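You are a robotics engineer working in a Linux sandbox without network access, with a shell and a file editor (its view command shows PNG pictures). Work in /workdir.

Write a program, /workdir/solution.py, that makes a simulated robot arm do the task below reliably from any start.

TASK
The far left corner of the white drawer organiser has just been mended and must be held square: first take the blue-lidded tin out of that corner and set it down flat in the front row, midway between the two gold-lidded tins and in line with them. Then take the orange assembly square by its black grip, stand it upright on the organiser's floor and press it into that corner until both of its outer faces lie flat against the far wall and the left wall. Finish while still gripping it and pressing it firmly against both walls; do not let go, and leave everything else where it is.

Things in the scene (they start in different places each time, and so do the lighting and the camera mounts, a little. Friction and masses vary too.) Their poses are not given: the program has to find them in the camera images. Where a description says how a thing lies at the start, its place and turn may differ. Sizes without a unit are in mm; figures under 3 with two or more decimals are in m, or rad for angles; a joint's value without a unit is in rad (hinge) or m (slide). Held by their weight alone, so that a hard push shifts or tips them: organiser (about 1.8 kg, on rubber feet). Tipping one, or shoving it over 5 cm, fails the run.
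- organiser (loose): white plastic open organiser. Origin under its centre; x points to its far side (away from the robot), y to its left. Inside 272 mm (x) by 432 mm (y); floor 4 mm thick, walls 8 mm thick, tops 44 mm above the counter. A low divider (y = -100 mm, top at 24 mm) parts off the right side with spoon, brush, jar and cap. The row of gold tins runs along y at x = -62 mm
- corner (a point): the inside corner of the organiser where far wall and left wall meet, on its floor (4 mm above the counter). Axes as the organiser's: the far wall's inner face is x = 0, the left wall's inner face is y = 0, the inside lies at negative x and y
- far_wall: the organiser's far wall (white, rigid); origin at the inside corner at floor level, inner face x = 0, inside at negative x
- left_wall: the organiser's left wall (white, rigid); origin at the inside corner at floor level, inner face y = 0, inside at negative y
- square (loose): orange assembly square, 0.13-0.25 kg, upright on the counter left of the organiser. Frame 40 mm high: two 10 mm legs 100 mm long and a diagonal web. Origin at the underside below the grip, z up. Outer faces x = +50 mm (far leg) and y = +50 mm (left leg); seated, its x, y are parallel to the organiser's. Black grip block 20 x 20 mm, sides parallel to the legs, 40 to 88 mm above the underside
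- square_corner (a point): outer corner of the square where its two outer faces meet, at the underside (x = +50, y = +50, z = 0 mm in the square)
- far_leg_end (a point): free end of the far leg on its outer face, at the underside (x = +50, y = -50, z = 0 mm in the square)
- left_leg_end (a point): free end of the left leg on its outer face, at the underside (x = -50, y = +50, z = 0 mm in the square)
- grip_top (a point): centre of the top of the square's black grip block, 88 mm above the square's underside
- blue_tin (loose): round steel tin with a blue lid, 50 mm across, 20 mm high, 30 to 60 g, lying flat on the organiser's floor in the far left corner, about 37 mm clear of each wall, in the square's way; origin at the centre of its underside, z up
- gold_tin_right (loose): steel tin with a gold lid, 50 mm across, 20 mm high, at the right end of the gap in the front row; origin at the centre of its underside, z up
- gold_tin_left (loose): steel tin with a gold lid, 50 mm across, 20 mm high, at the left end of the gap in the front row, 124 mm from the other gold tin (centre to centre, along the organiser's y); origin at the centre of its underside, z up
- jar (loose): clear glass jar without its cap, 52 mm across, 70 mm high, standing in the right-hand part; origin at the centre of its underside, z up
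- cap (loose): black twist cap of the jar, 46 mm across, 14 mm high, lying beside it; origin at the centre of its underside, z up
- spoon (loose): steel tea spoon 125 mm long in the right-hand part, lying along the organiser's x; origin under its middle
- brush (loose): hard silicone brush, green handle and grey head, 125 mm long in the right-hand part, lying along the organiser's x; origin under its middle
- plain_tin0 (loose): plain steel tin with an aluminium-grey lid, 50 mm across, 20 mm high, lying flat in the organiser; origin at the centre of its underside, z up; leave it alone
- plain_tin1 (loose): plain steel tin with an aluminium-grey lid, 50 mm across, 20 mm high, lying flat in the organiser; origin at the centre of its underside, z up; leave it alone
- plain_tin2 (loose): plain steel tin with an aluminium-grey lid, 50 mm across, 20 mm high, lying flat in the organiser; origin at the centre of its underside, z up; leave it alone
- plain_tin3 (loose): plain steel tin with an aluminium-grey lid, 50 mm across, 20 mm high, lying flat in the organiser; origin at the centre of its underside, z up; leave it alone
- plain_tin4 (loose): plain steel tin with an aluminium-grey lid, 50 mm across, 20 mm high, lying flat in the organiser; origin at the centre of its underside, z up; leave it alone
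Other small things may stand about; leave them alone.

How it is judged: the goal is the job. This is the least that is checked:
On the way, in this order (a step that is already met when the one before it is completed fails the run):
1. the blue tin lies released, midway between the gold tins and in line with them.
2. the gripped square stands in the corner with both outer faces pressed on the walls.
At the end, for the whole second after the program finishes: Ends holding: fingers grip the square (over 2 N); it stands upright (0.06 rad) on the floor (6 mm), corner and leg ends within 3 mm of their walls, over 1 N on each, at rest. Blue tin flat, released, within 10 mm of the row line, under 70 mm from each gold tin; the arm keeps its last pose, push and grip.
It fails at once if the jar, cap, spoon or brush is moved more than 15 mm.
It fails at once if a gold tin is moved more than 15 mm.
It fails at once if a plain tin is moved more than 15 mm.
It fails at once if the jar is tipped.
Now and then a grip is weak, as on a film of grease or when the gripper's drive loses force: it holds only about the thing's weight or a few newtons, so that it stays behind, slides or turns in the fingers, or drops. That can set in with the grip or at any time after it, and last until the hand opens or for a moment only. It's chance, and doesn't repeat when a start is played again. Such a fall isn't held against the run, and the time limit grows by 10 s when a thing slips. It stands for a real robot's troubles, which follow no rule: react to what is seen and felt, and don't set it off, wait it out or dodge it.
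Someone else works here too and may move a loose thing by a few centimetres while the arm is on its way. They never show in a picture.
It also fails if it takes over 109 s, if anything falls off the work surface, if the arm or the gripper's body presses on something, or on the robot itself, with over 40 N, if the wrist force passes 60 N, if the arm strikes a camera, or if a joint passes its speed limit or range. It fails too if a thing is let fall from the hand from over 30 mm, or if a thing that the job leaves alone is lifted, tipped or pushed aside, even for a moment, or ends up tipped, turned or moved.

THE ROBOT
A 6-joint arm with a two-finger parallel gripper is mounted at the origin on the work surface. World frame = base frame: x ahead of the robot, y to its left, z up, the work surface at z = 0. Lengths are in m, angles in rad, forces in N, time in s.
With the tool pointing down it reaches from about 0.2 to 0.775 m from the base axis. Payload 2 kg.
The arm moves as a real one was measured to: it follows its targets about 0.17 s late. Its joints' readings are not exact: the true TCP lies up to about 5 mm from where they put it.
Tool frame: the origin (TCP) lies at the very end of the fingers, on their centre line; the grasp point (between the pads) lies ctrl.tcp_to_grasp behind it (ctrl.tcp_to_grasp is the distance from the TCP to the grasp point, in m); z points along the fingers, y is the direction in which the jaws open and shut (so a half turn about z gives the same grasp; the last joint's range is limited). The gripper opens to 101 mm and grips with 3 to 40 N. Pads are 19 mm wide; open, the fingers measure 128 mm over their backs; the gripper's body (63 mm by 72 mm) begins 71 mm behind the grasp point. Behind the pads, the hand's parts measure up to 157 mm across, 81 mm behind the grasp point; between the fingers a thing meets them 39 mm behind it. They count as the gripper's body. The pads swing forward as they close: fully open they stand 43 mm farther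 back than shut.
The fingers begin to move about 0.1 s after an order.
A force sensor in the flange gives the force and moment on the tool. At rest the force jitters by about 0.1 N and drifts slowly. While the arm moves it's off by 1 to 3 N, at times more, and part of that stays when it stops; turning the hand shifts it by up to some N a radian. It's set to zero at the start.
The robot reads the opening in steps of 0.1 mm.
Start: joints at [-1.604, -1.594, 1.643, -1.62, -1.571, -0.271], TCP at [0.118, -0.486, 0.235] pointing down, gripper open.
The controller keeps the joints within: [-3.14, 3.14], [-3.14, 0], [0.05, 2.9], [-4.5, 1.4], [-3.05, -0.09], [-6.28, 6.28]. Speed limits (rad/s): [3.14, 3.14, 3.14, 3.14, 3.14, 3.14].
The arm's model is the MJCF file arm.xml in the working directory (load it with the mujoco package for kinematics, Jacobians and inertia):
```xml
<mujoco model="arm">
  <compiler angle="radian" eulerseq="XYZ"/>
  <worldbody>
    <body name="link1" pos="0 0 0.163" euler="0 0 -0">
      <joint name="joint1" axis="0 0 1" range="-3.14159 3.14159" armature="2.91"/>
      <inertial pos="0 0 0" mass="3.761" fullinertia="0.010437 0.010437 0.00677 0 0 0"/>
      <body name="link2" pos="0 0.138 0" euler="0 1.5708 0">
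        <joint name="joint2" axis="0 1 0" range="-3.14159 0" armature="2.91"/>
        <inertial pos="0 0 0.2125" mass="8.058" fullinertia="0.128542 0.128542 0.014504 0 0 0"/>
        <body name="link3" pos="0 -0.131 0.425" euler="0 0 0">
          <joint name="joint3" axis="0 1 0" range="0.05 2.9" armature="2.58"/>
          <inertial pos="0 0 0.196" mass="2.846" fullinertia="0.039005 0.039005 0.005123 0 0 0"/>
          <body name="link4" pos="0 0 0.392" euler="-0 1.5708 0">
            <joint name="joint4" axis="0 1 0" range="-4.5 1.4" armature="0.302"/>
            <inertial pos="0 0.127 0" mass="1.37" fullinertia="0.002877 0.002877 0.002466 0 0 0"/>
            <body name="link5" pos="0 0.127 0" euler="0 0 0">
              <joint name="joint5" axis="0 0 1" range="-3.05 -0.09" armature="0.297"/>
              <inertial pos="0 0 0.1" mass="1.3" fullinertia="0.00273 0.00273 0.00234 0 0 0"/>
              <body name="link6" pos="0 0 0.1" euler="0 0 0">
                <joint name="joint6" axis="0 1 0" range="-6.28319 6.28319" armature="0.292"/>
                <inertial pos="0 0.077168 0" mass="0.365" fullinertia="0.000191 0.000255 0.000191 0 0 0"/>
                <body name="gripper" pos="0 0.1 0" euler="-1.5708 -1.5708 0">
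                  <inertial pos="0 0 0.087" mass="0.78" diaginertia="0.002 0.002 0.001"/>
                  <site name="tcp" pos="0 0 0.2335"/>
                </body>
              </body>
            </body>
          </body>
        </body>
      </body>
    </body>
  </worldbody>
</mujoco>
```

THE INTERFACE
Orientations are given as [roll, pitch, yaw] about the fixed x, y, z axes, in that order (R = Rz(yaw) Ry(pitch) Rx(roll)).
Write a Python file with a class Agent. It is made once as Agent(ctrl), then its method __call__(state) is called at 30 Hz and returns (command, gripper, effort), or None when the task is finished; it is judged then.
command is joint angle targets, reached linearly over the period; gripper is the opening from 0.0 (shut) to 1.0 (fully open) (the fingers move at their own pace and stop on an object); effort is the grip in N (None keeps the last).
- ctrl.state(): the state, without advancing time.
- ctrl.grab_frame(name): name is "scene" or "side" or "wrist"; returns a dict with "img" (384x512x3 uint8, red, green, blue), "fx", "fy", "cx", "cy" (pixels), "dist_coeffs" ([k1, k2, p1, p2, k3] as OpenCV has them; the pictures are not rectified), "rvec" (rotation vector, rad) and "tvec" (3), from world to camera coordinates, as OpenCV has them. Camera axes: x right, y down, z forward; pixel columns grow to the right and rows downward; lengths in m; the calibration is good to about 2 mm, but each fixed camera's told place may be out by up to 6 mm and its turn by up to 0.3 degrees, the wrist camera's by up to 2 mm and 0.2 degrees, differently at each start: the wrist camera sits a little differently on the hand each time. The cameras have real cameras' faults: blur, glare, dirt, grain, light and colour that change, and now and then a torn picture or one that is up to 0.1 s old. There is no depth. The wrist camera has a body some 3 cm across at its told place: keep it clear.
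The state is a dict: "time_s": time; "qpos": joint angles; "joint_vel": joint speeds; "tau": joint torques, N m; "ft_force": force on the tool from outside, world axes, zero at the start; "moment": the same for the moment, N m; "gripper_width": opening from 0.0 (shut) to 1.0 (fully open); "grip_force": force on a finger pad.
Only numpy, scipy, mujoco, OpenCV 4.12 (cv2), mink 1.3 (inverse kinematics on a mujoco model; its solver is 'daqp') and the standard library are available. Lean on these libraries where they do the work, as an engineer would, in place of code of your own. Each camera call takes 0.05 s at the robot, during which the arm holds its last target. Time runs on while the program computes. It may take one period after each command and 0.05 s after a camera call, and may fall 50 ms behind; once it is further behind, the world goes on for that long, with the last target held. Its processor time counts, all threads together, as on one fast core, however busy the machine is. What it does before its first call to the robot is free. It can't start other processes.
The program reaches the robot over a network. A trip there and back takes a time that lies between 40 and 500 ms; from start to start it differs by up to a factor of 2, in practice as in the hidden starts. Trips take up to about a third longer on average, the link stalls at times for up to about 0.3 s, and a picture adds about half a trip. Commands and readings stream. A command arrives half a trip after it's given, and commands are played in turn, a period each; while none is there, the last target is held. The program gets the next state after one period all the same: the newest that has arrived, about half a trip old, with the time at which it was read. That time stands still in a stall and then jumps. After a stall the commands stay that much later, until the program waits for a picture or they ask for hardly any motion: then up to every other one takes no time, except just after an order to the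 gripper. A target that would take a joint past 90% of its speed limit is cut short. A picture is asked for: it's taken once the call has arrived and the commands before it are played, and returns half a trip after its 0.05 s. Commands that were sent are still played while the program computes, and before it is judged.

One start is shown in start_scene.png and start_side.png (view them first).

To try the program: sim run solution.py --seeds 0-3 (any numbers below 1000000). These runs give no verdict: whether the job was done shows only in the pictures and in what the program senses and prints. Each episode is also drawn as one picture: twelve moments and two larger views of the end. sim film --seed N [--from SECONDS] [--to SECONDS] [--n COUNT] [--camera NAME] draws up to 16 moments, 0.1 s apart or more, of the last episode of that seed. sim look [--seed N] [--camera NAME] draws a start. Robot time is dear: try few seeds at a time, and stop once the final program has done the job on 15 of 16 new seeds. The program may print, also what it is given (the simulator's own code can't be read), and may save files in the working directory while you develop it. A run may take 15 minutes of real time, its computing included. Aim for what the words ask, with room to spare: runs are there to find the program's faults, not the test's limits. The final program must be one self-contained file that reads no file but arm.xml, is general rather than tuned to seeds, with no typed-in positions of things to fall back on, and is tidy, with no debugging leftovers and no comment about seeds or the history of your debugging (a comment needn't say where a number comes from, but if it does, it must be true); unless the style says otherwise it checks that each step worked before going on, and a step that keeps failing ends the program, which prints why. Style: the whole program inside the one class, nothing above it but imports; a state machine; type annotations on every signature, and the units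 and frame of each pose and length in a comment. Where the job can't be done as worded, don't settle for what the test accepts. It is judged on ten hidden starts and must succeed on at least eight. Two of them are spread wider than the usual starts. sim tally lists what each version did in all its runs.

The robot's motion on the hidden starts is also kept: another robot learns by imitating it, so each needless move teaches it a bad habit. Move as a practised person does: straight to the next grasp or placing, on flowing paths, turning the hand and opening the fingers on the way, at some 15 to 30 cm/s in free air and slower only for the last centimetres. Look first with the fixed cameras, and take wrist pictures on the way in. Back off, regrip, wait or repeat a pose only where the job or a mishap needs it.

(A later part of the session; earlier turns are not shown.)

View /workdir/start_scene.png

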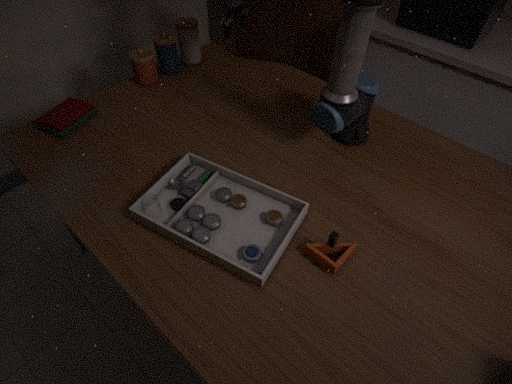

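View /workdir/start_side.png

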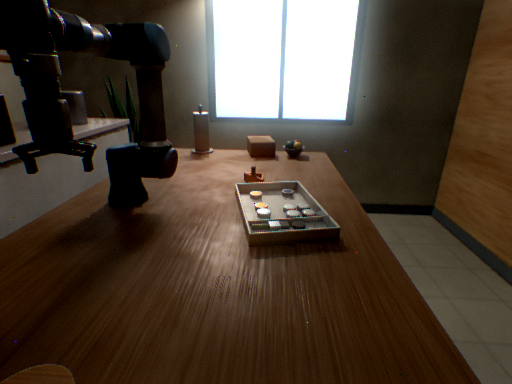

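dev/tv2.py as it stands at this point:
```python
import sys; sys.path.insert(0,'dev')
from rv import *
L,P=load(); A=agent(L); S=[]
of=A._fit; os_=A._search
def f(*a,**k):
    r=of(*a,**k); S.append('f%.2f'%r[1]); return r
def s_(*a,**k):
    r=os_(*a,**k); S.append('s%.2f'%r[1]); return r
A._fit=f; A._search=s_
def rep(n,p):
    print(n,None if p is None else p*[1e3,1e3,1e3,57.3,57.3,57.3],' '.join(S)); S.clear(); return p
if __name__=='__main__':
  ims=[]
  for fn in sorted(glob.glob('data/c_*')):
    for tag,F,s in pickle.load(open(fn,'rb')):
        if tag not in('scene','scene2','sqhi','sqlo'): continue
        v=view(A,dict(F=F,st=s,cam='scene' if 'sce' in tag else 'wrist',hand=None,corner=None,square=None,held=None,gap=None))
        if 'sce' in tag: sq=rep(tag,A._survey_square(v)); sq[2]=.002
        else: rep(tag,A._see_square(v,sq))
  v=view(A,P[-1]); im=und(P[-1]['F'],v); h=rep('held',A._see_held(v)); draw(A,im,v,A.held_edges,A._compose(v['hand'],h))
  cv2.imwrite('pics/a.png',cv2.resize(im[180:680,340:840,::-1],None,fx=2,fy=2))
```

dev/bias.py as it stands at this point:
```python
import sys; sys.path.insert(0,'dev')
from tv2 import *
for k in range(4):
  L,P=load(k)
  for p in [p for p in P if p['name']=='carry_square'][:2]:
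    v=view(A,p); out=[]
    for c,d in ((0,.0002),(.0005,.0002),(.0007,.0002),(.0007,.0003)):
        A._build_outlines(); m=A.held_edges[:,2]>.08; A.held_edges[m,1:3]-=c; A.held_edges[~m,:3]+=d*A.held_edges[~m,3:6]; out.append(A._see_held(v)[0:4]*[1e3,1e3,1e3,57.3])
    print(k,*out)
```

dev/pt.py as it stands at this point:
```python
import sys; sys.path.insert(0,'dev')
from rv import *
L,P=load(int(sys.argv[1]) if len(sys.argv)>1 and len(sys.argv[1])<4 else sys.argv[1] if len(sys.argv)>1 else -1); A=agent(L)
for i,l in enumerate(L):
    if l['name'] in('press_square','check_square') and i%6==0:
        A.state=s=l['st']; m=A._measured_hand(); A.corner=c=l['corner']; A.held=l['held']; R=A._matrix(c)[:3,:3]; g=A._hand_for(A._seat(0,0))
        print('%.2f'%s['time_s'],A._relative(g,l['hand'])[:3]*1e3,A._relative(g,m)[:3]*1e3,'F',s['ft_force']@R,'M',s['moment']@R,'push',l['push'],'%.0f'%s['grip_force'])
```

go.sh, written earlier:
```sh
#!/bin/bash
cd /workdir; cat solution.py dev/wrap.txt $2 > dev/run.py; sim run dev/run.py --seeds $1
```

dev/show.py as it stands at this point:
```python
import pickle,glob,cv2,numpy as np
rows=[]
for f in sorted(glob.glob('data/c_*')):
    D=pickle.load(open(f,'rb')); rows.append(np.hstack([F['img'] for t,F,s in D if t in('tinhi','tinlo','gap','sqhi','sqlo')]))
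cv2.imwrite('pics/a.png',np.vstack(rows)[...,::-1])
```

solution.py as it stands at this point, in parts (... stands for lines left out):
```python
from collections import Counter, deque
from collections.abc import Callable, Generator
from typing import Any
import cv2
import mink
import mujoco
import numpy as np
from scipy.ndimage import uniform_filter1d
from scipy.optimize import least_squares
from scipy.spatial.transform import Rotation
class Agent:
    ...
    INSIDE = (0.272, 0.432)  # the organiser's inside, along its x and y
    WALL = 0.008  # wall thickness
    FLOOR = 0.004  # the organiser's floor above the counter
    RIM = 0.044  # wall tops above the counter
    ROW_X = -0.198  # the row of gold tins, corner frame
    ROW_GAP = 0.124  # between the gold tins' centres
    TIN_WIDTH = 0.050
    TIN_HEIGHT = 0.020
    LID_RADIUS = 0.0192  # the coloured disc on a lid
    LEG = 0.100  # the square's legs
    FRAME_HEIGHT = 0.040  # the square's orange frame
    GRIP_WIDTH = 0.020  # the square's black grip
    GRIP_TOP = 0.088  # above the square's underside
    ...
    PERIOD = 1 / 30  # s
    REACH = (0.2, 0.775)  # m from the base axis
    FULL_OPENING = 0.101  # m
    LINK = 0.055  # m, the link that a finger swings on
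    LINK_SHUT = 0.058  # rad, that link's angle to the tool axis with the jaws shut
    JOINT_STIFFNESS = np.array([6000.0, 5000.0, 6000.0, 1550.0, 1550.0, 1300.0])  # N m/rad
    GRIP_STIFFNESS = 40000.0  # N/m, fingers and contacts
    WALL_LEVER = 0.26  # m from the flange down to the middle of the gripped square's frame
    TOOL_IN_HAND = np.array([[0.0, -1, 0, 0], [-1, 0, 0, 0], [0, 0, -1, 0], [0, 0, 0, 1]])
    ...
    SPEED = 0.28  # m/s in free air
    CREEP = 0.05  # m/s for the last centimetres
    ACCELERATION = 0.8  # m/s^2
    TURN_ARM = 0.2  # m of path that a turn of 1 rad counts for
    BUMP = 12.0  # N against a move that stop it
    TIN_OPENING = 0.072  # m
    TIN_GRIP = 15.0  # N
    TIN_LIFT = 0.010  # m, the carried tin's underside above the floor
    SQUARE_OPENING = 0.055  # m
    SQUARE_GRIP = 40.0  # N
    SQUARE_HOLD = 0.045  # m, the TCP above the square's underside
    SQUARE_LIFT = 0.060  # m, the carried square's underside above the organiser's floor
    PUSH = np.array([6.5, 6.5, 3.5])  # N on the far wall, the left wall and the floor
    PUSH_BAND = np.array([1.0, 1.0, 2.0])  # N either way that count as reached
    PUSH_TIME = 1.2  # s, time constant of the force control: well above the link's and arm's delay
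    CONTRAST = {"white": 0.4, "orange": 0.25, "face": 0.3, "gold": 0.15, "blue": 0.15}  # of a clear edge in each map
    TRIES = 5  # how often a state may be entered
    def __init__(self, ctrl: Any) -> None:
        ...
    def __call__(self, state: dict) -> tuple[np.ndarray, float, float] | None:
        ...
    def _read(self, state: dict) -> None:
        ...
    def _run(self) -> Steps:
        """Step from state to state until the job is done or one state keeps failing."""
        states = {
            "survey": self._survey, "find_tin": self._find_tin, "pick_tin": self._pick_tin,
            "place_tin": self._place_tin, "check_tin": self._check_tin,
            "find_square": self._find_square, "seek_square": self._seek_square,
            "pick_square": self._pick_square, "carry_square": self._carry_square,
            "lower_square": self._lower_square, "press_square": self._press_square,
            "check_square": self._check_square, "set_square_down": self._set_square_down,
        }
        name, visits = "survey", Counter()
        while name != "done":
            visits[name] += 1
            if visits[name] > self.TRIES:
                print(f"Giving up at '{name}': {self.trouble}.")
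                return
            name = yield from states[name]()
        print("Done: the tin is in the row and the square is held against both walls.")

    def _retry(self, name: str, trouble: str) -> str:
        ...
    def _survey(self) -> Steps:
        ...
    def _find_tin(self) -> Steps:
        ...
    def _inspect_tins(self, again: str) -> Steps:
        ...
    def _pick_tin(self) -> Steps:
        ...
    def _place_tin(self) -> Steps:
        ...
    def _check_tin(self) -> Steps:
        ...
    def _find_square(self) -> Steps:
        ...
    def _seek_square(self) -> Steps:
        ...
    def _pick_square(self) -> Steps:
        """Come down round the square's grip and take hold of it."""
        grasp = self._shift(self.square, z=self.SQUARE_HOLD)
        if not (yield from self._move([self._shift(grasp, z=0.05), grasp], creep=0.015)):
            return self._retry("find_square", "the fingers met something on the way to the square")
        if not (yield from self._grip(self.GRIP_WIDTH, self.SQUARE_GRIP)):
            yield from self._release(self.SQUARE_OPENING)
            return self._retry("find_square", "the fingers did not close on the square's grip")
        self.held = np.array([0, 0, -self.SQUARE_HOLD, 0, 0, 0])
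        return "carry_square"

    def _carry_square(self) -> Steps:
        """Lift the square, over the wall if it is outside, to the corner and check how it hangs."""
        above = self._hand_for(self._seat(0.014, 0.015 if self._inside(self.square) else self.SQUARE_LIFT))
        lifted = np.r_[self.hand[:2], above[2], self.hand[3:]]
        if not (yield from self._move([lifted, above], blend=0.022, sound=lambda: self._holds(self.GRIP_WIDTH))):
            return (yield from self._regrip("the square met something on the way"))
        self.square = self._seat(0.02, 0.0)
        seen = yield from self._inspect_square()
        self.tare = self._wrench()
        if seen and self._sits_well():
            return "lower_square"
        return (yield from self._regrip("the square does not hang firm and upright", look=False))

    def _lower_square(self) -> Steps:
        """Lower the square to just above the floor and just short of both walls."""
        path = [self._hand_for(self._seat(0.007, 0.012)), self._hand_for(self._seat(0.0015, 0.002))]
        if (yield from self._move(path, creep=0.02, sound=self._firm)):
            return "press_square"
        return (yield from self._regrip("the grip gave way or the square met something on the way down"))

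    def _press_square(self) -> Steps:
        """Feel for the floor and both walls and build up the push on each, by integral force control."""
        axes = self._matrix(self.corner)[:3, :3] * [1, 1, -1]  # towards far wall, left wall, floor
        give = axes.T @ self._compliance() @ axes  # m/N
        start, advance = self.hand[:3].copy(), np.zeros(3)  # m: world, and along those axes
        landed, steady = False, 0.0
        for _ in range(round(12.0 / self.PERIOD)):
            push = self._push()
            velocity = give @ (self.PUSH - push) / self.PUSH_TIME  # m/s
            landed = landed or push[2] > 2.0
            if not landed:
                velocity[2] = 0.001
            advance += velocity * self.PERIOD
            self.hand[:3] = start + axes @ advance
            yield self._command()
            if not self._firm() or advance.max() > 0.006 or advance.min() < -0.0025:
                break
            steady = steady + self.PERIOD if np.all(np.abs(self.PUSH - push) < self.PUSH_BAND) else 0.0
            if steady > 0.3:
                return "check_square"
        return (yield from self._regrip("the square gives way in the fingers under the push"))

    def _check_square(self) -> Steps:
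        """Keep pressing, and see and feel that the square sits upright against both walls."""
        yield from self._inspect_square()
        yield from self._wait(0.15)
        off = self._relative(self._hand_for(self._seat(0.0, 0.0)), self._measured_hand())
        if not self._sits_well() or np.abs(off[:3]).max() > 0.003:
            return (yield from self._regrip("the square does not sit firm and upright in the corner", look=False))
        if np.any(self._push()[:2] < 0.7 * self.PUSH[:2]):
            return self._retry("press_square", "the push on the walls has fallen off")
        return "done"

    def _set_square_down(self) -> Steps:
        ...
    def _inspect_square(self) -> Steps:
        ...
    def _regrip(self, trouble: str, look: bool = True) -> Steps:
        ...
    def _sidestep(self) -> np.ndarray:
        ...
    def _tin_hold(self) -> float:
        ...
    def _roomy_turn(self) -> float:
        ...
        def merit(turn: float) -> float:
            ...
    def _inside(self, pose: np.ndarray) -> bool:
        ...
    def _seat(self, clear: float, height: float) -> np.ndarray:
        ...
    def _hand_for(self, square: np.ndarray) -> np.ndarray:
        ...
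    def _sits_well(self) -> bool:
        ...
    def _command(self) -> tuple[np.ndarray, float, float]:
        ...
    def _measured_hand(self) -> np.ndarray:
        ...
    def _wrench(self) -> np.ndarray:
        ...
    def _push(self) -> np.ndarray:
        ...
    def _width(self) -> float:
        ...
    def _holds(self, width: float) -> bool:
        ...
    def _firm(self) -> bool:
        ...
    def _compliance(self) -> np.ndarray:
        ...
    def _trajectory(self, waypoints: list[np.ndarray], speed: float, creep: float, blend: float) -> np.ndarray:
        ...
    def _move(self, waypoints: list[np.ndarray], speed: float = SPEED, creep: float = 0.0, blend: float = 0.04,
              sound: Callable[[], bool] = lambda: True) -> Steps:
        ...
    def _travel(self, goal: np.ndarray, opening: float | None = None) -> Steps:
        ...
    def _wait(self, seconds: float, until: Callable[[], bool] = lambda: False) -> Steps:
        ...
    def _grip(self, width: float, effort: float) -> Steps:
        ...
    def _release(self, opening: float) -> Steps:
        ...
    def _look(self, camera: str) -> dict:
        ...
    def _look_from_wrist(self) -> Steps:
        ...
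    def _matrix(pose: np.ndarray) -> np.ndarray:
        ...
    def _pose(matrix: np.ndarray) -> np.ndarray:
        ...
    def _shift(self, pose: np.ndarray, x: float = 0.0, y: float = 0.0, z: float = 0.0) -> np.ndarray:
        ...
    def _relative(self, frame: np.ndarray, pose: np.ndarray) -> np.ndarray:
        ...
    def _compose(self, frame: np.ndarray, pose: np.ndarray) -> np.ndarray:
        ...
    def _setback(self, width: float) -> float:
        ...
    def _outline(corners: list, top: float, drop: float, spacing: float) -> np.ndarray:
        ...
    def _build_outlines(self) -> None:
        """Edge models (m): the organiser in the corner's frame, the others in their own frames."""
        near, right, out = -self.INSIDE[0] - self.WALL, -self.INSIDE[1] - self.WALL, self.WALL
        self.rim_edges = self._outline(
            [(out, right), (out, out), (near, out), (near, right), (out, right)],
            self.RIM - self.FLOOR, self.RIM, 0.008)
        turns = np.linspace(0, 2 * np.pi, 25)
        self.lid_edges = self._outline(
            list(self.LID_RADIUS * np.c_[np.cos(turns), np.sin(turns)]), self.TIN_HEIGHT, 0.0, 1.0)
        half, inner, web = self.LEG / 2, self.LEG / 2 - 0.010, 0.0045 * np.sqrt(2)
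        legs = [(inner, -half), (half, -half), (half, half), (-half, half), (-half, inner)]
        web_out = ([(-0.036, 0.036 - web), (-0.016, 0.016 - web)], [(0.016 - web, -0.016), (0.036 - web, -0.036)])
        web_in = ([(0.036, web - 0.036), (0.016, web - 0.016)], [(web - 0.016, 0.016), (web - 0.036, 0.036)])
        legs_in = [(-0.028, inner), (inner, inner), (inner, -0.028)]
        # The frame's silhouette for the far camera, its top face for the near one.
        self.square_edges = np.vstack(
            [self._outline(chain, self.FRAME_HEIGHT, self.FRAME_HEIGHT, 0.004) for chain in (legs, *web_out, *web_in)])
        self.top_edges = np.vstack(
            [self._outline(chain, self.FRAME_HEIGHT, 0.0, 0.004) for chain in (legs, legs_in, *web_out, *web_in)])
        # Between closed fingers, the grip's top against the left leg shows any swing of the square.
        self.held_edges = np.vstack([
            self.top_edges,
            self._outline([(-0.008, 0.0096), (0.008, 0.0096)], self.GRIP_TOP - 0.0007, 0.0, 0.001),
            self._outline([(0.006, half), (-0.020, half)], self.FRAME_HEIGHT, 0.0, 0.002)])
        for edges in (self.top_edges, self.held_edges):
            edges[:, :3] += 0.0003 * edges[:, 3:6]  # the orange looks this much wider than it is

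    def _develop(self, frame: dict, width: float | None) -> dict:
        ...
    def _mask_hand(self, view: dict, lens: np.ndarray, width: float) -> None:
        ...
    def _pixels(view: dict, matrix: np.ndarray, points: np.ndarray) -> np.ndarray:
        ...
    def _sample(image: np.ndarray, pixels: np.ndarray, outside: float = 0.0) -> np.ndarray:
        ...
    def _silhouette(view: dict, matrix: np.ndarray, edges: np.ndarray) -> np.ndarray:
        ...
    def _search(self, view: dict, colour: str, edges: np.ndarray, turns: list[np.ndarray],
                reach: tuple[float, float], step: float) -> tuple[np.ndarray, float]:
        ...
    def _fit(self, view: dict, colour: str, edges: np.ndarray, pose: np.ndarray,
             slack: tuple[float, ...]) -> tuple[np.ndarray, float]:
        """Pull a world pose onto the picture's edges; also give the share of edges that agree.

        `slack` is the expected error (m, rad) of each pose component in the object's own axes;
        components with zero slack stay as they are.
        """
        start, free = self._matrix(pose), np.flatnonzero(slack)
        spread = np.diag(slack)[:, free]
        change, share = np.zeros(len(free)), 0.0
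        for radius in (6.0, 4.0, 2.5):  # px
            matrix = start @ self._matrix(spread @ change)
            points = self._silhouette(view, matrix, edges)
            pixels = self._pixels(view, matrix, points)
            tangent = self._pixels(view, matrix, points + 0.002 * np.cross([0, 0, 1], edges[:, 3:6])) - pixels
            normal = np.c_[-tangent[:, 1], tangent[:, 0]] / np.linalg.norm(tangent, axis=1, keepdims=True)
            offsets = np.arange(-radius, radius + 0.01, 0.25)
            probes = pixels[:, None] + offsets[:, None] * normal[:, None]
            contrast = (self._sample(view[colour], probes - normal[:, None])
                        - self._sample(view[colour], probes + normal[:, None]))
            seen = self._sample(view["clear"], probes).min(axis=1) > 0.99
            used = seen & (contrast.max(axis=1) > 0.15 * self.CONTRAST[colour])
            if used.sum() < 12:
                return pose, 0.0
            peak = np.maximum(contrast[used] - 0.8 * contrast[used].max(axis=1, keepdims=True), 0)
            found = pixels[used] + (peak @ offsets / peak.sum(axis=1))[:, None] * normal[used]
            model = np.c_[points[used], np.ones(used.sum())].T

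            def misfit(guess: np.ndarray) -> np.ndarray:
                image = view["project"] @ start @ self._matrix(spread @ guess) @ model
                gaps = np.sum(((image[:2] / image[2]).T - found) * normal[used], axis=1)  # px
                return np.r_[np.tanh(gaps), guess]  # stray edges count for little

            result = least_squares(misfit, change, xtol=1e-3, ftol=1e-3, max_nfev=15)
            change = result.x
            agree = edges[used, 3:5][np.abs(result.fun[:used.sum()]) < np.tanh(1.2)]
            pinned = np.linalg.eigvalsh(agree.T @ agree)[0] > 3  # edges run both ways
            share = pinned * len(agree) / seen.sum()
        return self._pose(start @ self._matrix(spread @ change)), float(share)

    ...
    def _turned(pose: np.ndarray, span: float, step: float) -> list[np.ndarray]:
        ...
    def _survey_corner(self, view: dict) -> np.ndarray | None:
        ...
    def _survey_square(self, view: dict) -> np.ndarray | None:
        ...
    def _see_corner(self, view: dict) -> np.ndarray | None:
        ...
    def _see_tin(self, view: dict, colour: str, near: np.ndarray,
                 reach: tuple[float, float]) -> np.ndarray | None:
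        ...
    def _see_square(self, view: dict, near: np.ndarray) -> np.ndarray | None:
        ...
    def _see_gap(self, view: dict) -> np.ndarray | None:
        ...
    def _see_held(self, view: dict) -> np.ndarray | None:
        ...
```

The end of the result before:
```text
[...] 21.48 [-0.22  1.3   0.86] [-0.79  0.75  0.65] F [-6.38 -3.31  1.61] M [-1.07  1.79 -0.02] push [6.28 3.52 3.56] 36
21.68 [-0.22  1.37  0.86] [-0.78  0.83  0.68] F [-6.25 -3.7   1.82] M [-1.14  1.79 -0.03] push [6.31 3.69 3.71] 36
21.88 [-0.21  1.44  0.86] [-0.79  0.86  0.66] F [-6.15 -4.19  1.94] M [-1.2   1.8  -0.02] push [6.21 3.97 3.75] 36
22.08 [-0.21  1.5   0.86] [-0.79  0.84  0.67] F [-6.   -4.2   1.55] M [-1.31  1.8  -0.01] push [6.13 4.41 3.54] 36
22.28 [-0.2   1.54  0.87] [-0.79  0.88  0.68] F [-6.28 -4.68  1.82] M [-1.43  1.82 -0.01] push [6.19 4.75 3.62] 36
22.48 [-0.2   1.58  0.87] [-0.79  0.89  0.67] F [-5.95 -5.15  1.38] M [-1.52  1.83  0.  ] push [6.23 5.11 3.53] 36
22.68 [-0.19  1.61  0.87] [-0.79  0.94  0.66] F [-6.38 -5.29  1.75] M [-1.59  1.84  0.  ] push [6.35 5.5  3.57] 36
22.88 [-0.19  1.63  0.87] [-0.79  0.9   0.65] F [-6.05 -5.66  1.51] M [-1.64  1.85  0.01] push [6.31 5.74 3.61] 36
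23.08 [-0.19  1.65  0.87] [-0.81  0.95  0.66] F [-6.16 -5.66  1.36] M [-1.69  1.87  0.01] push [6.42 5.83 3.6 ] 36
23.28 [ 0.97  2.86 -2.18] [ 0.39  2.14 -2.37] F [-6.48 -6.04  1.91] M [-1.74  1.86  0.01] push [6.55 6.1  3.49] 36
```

```bash
cd /workdir; cat > dev/hv.py <<'E'
import sys; sys.path.insert(0,'dev')
from tv2 import *
L,P=load(sys.argv[1] if len(sys.argv)>1 else -1); ims=[]
for p in [p for p in P if p['name'] in('carry_square','check_square','lower_square','press_square')][:4]:
  v=view(A,p); im=und(p['F'],v); h=rep('held',A._see_held(v)); draw(A,im,v,A.held_edges,None if h is None else A._compose(v['hand'],h)); ims.append(cv2.resize(im[180:640,340:740,::-1],None,fx=2,fy=2))
cv2.imwrite('pics/a.png',np.hstack(ims))
E
python dev/hv.py
```

View /workdir/pics/a.png

```text
held [ -1.65   0.4  -45.89   0.21   0.    -0.01] s0.37 f0.86
held [ -0.65   2.19 -48.87   0.19   0.    -0.05] s0.35 f0.81
```

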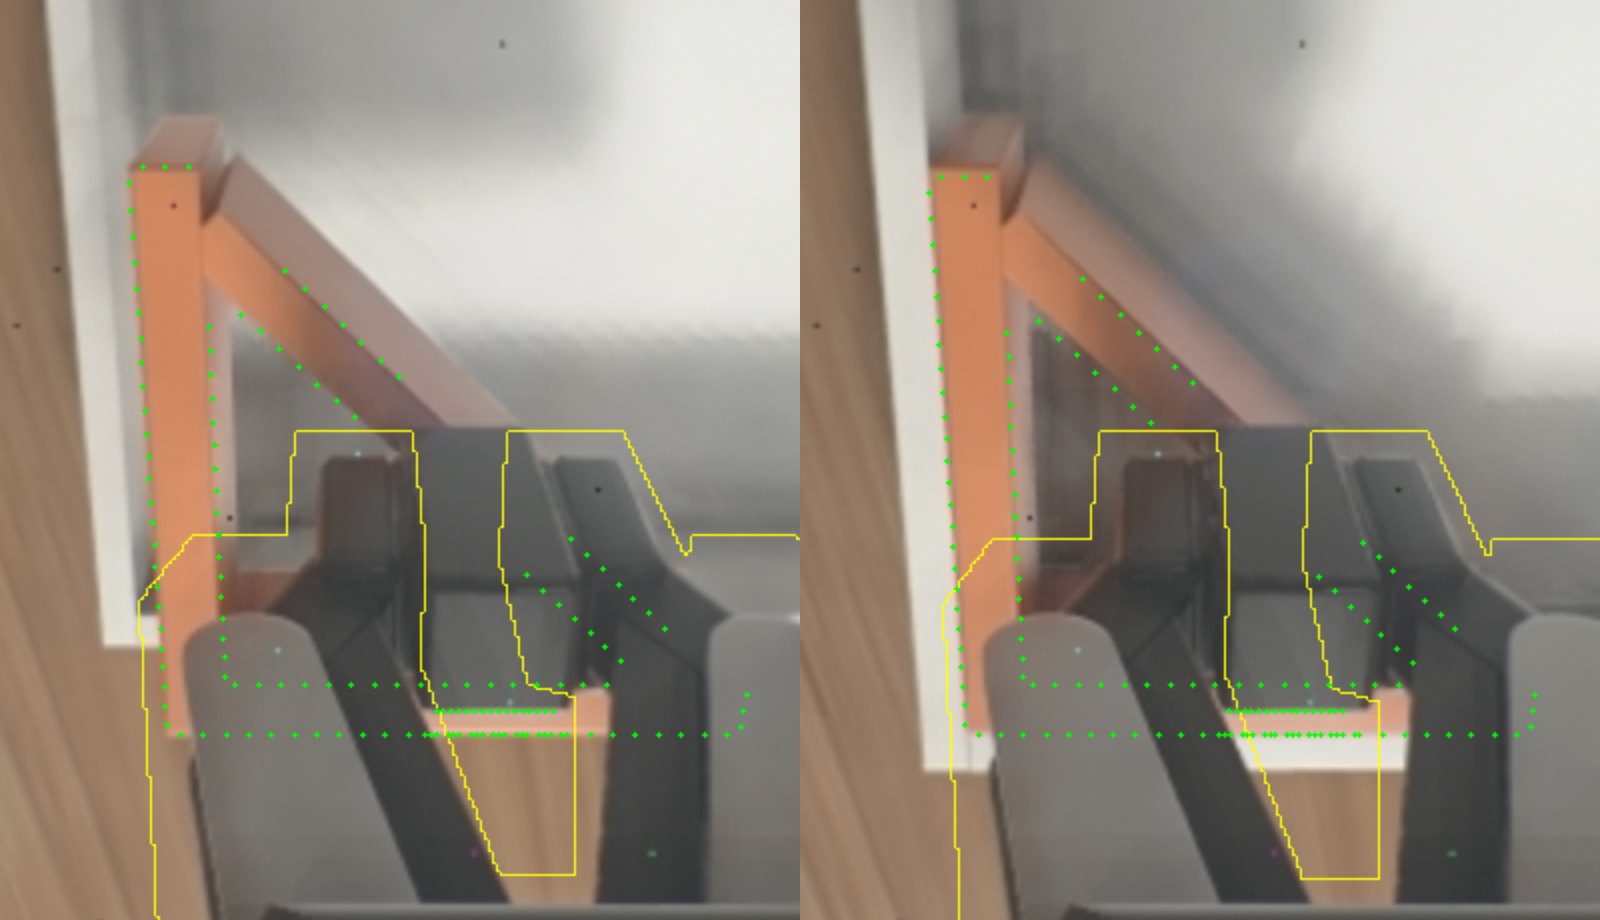

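```bash
cd /workdir; python - <<'E'
s=open('solution.py').read()
def between(a,b,new):
    global s
    i=s.index(a); j=s.index(b,i); s=s[:i]+new+s[j:]
def rep(a,b):
    global s
    assert a in s,a
    s=s.replace(a,b)
rep('''            self._outline([(0.006, half)''','''            self._outline([(inner + 0.0015, -half), (half - 0.0015, -half)], self.FRAME_HEIGHT, 0.0, 0.0007),
            self._outline([(0.006, half)''')
rep("        # Between closed fingers, the grip's top against the left leg shows any swing of the square.\n","        # Gripped, little of it shows: the grip's top, the far leg's end and the left leg count extra.\n")
rep('''return np.r_[np.tanh(gaps), guess]''','''return np.r_[soft * np.tanh(gaps / soft), guess]''')
rep('for radius in (6.0, 4.0, 2.5):  # px','for radius, soft in ((6.0, 2.5), (4.0, 1.5), (2.5, 1.0)):  # px')
rep('< np.tanh(1.2)]','< soft * np.tanh(1.2 / soft)]')
between('    def _press_square','    def _check_square','''    def _press_square(self) -> Steps:
        """Touch the floor and the far wall, slide lightly along it to the left wall, then press on both.

        Were the far wall pressed first, its friction could pass for the left wall's push.
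        """
        axes = self._matrix(self.corner)[:3, :3] * [1, 1, -1]  # towards far wall, left wall, floor
        give = axes.T @ self._compliance() @ axes  # m/N
        start, advance = self.hand[:3].copy(), np.zeros(3)  # m: world, and along those axes
        touched, steady = np.zeros(3, bool), 0.0
        for _ in range(round(12.0 / self.PERIOD)):
            push = self._push()
            seeking = ~touched & [True, touched[0] and touched[2], True]
            touched |= seeking & (push > self.TOUCH)
            lack = touched * ((self.PUSH if touched.all() else self.LIGHT_PUSH) - push)  # N
            velocity = np.where(touched, give @ lack / self.PUSH_TIME, seeking * self.FEEL_SPEED)  # m/s
            advance += velocity * self.PERIOD
            self.hand[:3] = start + axes @ advance
            yield self._command()
            if not self._firm() or advance.max() > 0.006 or advance.min() < -0.0025:
                break
            steady = steady + self.PERIOD if touched.all() and np.all(np.abs(lack) < self.PUSH_BAND) else 0.0
            if steady > 0.3:
                return "check_square"
        return (yield from self._regrip("the square gives way in the fingers under the push"))

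''')
rep('''    PUSH_BAND''','''    LIGHT_PUSH = 2.0  # N on the far wall and the floor while the square slides
    TOUCH = np.array([3.0, 4.5, 1.5])  # N that tell of each contact, above the friction before it
    FEEL_SPEED = 0.001  # m/s towards a contact
    PUSH_BAND''')
rep('''        path = [self._hand_for(self._seat(0.007, 0.012)), self._hand_for(self._seat(0.0015, 0.002))]
''','''        path = [self._hand_for(self._seat(0.007, 0.012)), self._hand_for(self._seat(0.0015, 0.0015))]
''')
open('solution.py','w').write(s)
E
python dev/hv.py; sed -i 's/range(4)/range(5)/; s/for c,d in (.*:$/for c,d in ((0,0),):/; s/\[:2\]/[:3]/' dev/bias.py; python dev/bias.py; dev/go.sh 6; python dev/pt.py
```

```text
held [ -1.58   0.63 -46.19   0.21   0.    -0.01] s0.40 f0.88
held [ -1.14   0.17 -46.31   0.13   0.    -0.04] s0.38 f0.87
0 [  1.25   0.24 -45.37   0.05]
1 [  1.26   0.4  -45.15   0.04]
2 [ -1.21   0.76 -46.97   0.21]
2 [ -1.18   0.39 -43.89   1.25]
2 [ -1.12   0.24 -44.23   0.99]
3 [ -1.5    0.81 -46.4    0.24]
3 [ -1.3    0.95 -45.66   0.38]
3 [ -1.37   0.9  -45.39   0.79]
4 [ -1.58   0.63 -46.19   0.21]
seed 6: ran (23.4 s, 0.28 s of it while the program computed)
  peaks (forces smoothed over 0.04 s; joint_speed as a share of its limit): {'wrist_N': 13.2, 'joint_speed': 0.25}
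  printed:
      survey _survey_corner  [687.7, 98.2, 4.0, 0.0, 0.0, -4.3] s0.82 s0.56
      survey _survey_square  [470.3, 362.3, 0.0, 0.0, 0.0, 11.5] s0.63 s0.53 s0.59 s0.56 s0.04 s0.03 s0.20 s0.15
      find_tin _see_corner  [686.5, 101.0, 5.6, 0.0, 0.0, -3.5] s0.27 f1.00
      find_tin _see_tin gold [-199.0, -54.2, 0.0, 0.0, 0.0, 0.0] s0.58 f1.00
      find_tin _see_tin gold [-199.2, -178.7, 0.0, 0.0, 0.0, 0.0] s0.89 f0.88
      find_tin _see_tin blue [-61.0, -65.7, 0.0, 0.0, 0.0, 0.0] s0.59 f0.96
      check_tin _see_corner  [686.4, 100.1, 7.3, 0.0, 0.0, -3.4] s0.33 f1.00
      check_tin _see_tin gold [-198.7, -53.6, 0.0, 0.0, 0.0, 0.0] s0.84 f1.00
      check_tin _see_tin gold [-199.0, -177.6, 0.0, 0.0, 0.0, 0.0] s0.92 f0.96
      check_tin _see_tin blue [-200.1, -116.1, 0.0, 0.0, 0.0, 0.0] s0.72 f1.00
      find_square _see_square  [469.9, 363.4, 3.3, 0.0, 0.0, 10.1] s0.53 s0.47 f0.79
      carry_square _see_corner  [685.6, 99.3, 7.1, 0.0, 0.0, -3.5] s0.16 f0.90
      carry_square _see_held  [-2.1, -0.6, -44.3, 0.2, 0.0, -0.0] s0.30 f0.58
      check_square _see_corner  [685.3, 99.8, 7.2, 0.0, 0.0, -3.5] s0.15 f1.00
      check_square _see_held  [-1.6, -0.4, -45.6, -0.0, 0.0, 0.0] s0.30 f0.65
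    Done: the tin is in the row and the square is held against both walls.
    END push [6.  7.  3.7] F [[-5.57, -6.53, 3.66], [-1.92, 1.67, 0.06]] off [-0.5, -0.1, 0.7, -0.1, 0.1, 0.0]
    survey@0.0 find_tin@0.3 pick_tin@3.8 place_tin@5.6 check_tin@7.5 find_square@9.0 pick_square@11.2 carry_square@12.7 lower_square@15.3 press_square@16.4 check_square@21.2
    data/r_1799220430654_602.pkl
seed 6 drawn, picture: /workdir/pics/film_15_6.png
1 run
16.53 [-1.33 -1.5   1.33] [-3.46 -3.24  4.87] F [ 0.29 -0.88 -1.52] M [-0.01 -0.01  0.01] push [-0.04  0.06 -0.26] 35
16.73 [-1.13 -1.5   1.17] [-1.69 -1.78  1.91] F [-0.18 -1.3   2.6 ] M [-0.21  0.17 -0.  ] push [0.46 0.39 3.  ] 36
16.93 [-1.03 -1.43  1.28] [-1.4  -1.68  1.75] F [-5.84 -2.1   8.89] M [-0.46  1.8   0.02] push [ 5.92  1.76 10.12] 37
17.05 [-1.05 -1.23  1.44] [-1.33 -1.7   1.76] F [-7.44 -2.25 10.33] M [-0.5   2.29  0.01] push [ 8.43  1.86 12.2 ] 37
17.33 [-1.09 -1.03  1.59] [-1.32 -1.64  1.76] F [-8.1  -2.72  9.61] M [-0.69  2.47  0.02] push [ 9.12  2.42 11.7 ] 37
17.53 [-1.14 -0.83  1.72] [-1.37 -1.61  1.8 ] F [-6.44 -3.75  7.21] M [-1.05  2.06  0.03] push [7.82 3.5  9.44] 37
17.73 [-1.18 -0.63  1.8 ] [-1.34 -1.51  1.92] F [-5.34 -4.52  5.13] M [-1.2   1.67  0.03] push [6.42 4.44 7.17] 36
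17.93 [-1.21 -0.43  1.87] [-1.38 -1.24  1.92] F [-4.23 -3.84  3.9 ] M [-0.99  1.31  0.01] push [5.1  3.74 5.87] 36
18.13 [-1.23 -0.23  1.91] [-1.42 -0.94  1.88] F [-3.43 -3.07  2.75] M [-0.84  1.06  0.02] push [4.16 3.09 4.87] 36
18.33 [-1.25 -0.03  1.95] [-1.38 -0.71  1.93] F [-2.86 -3.1   2.35] M [-0.73  0.88  0.01] push [3.5  2.72 4.31] 36
18.53 [-1.25  0.17  1.99] [-1.43 -0.47  1.92] F [-2.25 -2.31  1.95] M [-0.65  0.74  0.01] push [2.99 2.3  3.95] 36
18.73 [-1.25  0.37  2.02] [-1.41 -0.24  1.95] F [-1.7  -2.39  1.56] M [-0.6   0.64  0.01] push [2.57 2.1  3.39] 36
18.93 [-1.24  0.57  2.03] [-1.42 -0.05  1.96] F [-1.82 -3.    0.73] M [-0.68  0.58  0.03] push [2.36 2.24 2.77] 36
19.13 [-1.24  0.77  2.05] [-1.45 -0.01  1.94] F [-1.59 -3.79  0.87] M [-1.    0.56  0.04] push [2.19 3.4  2.65] 36
19.33 [-1.24  0.97  2.06] [-1.43  0.08  1.95] F [-1.54 -4.61  0.5 ] M [-1.32  0.57  0.05] push [2.2  4.45 2.45] 36
19.53 [-1.16  1.    2.08] [-1.42  0.07  1.96] F [-1.81 -5.95  0.53] M [-1.65  0.58  0.07] push [2.29 5.65 2.4 ] 36
19.73 [-1.07  0.99  2.11] [-1.35  0.07  2.04] F [-1.87 -6.64  0.67] M [-1.86  0.7   0.07] push [2.56 6.62 2.56] 36
19.93 [-0.99  0.98  2.13] [-1.36  0.08  2.02] F [-2.72 -7.03  0.98] M [-1.92  0.9   0.07] push [3.2  6.83 2.86] 36
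20.13 [-0.93  0.97  2.16] [-1.37  0.12  1.99] F [-3.32 -6.46  1.02] M [-1.91  1.07  0.06] push [3.88 6.72 2.98] 36
20.33 [-0.88  0.95  2.18] [-1.35  0.09  2.01] F [-3.73 -6.72  1.57] M [-1.91  1.24  0.05] push [4.47 6.8  3.34] 36
20.53 [-0.84  0.94  2.2 ] [-1.34  0.13  2.01] F [-4.51 -6.58  1.68] M [-1.92  1.37  0.05] push [5.06 6.79 3.57] 36
20.73 [-0.81  0.93  2.22] [-1.33  0.1   2.  ] F [-4.46 -6.51  1.76] M [-1.92  1.47  0.05] push [5.4  6.81 3.59] 36
20.93 [-0.78  0.92  2.23] [-1.29  0.08  2.05] F [-4.76 -6.84  1.64] M [-1.92  1.54  0.06] push [5.57 6.91 3.56] 36
21.13 [-0.77  0.91  2.24] [-1.32  0.06  2.04] F [-4.99 -6.69  1.64] M [-1.93  1.58  0.06] push [5.75 6.89 3.52] 36
21.33 [-0.76  0.9   2.24] [-1.31  0.04  2.01] F [-5.18 -6.76  1.75] M [-1.93  1.63  0.06] push [5.97 6.86 3.52] 36
21.91 [0.08 0.78 0.9 ] [-0.45 -0.06  0.69] F [-5.15 -6.97  1.67] M [-1.93  1.66  0.05] push [6.08 6.96 3.61] 36
```

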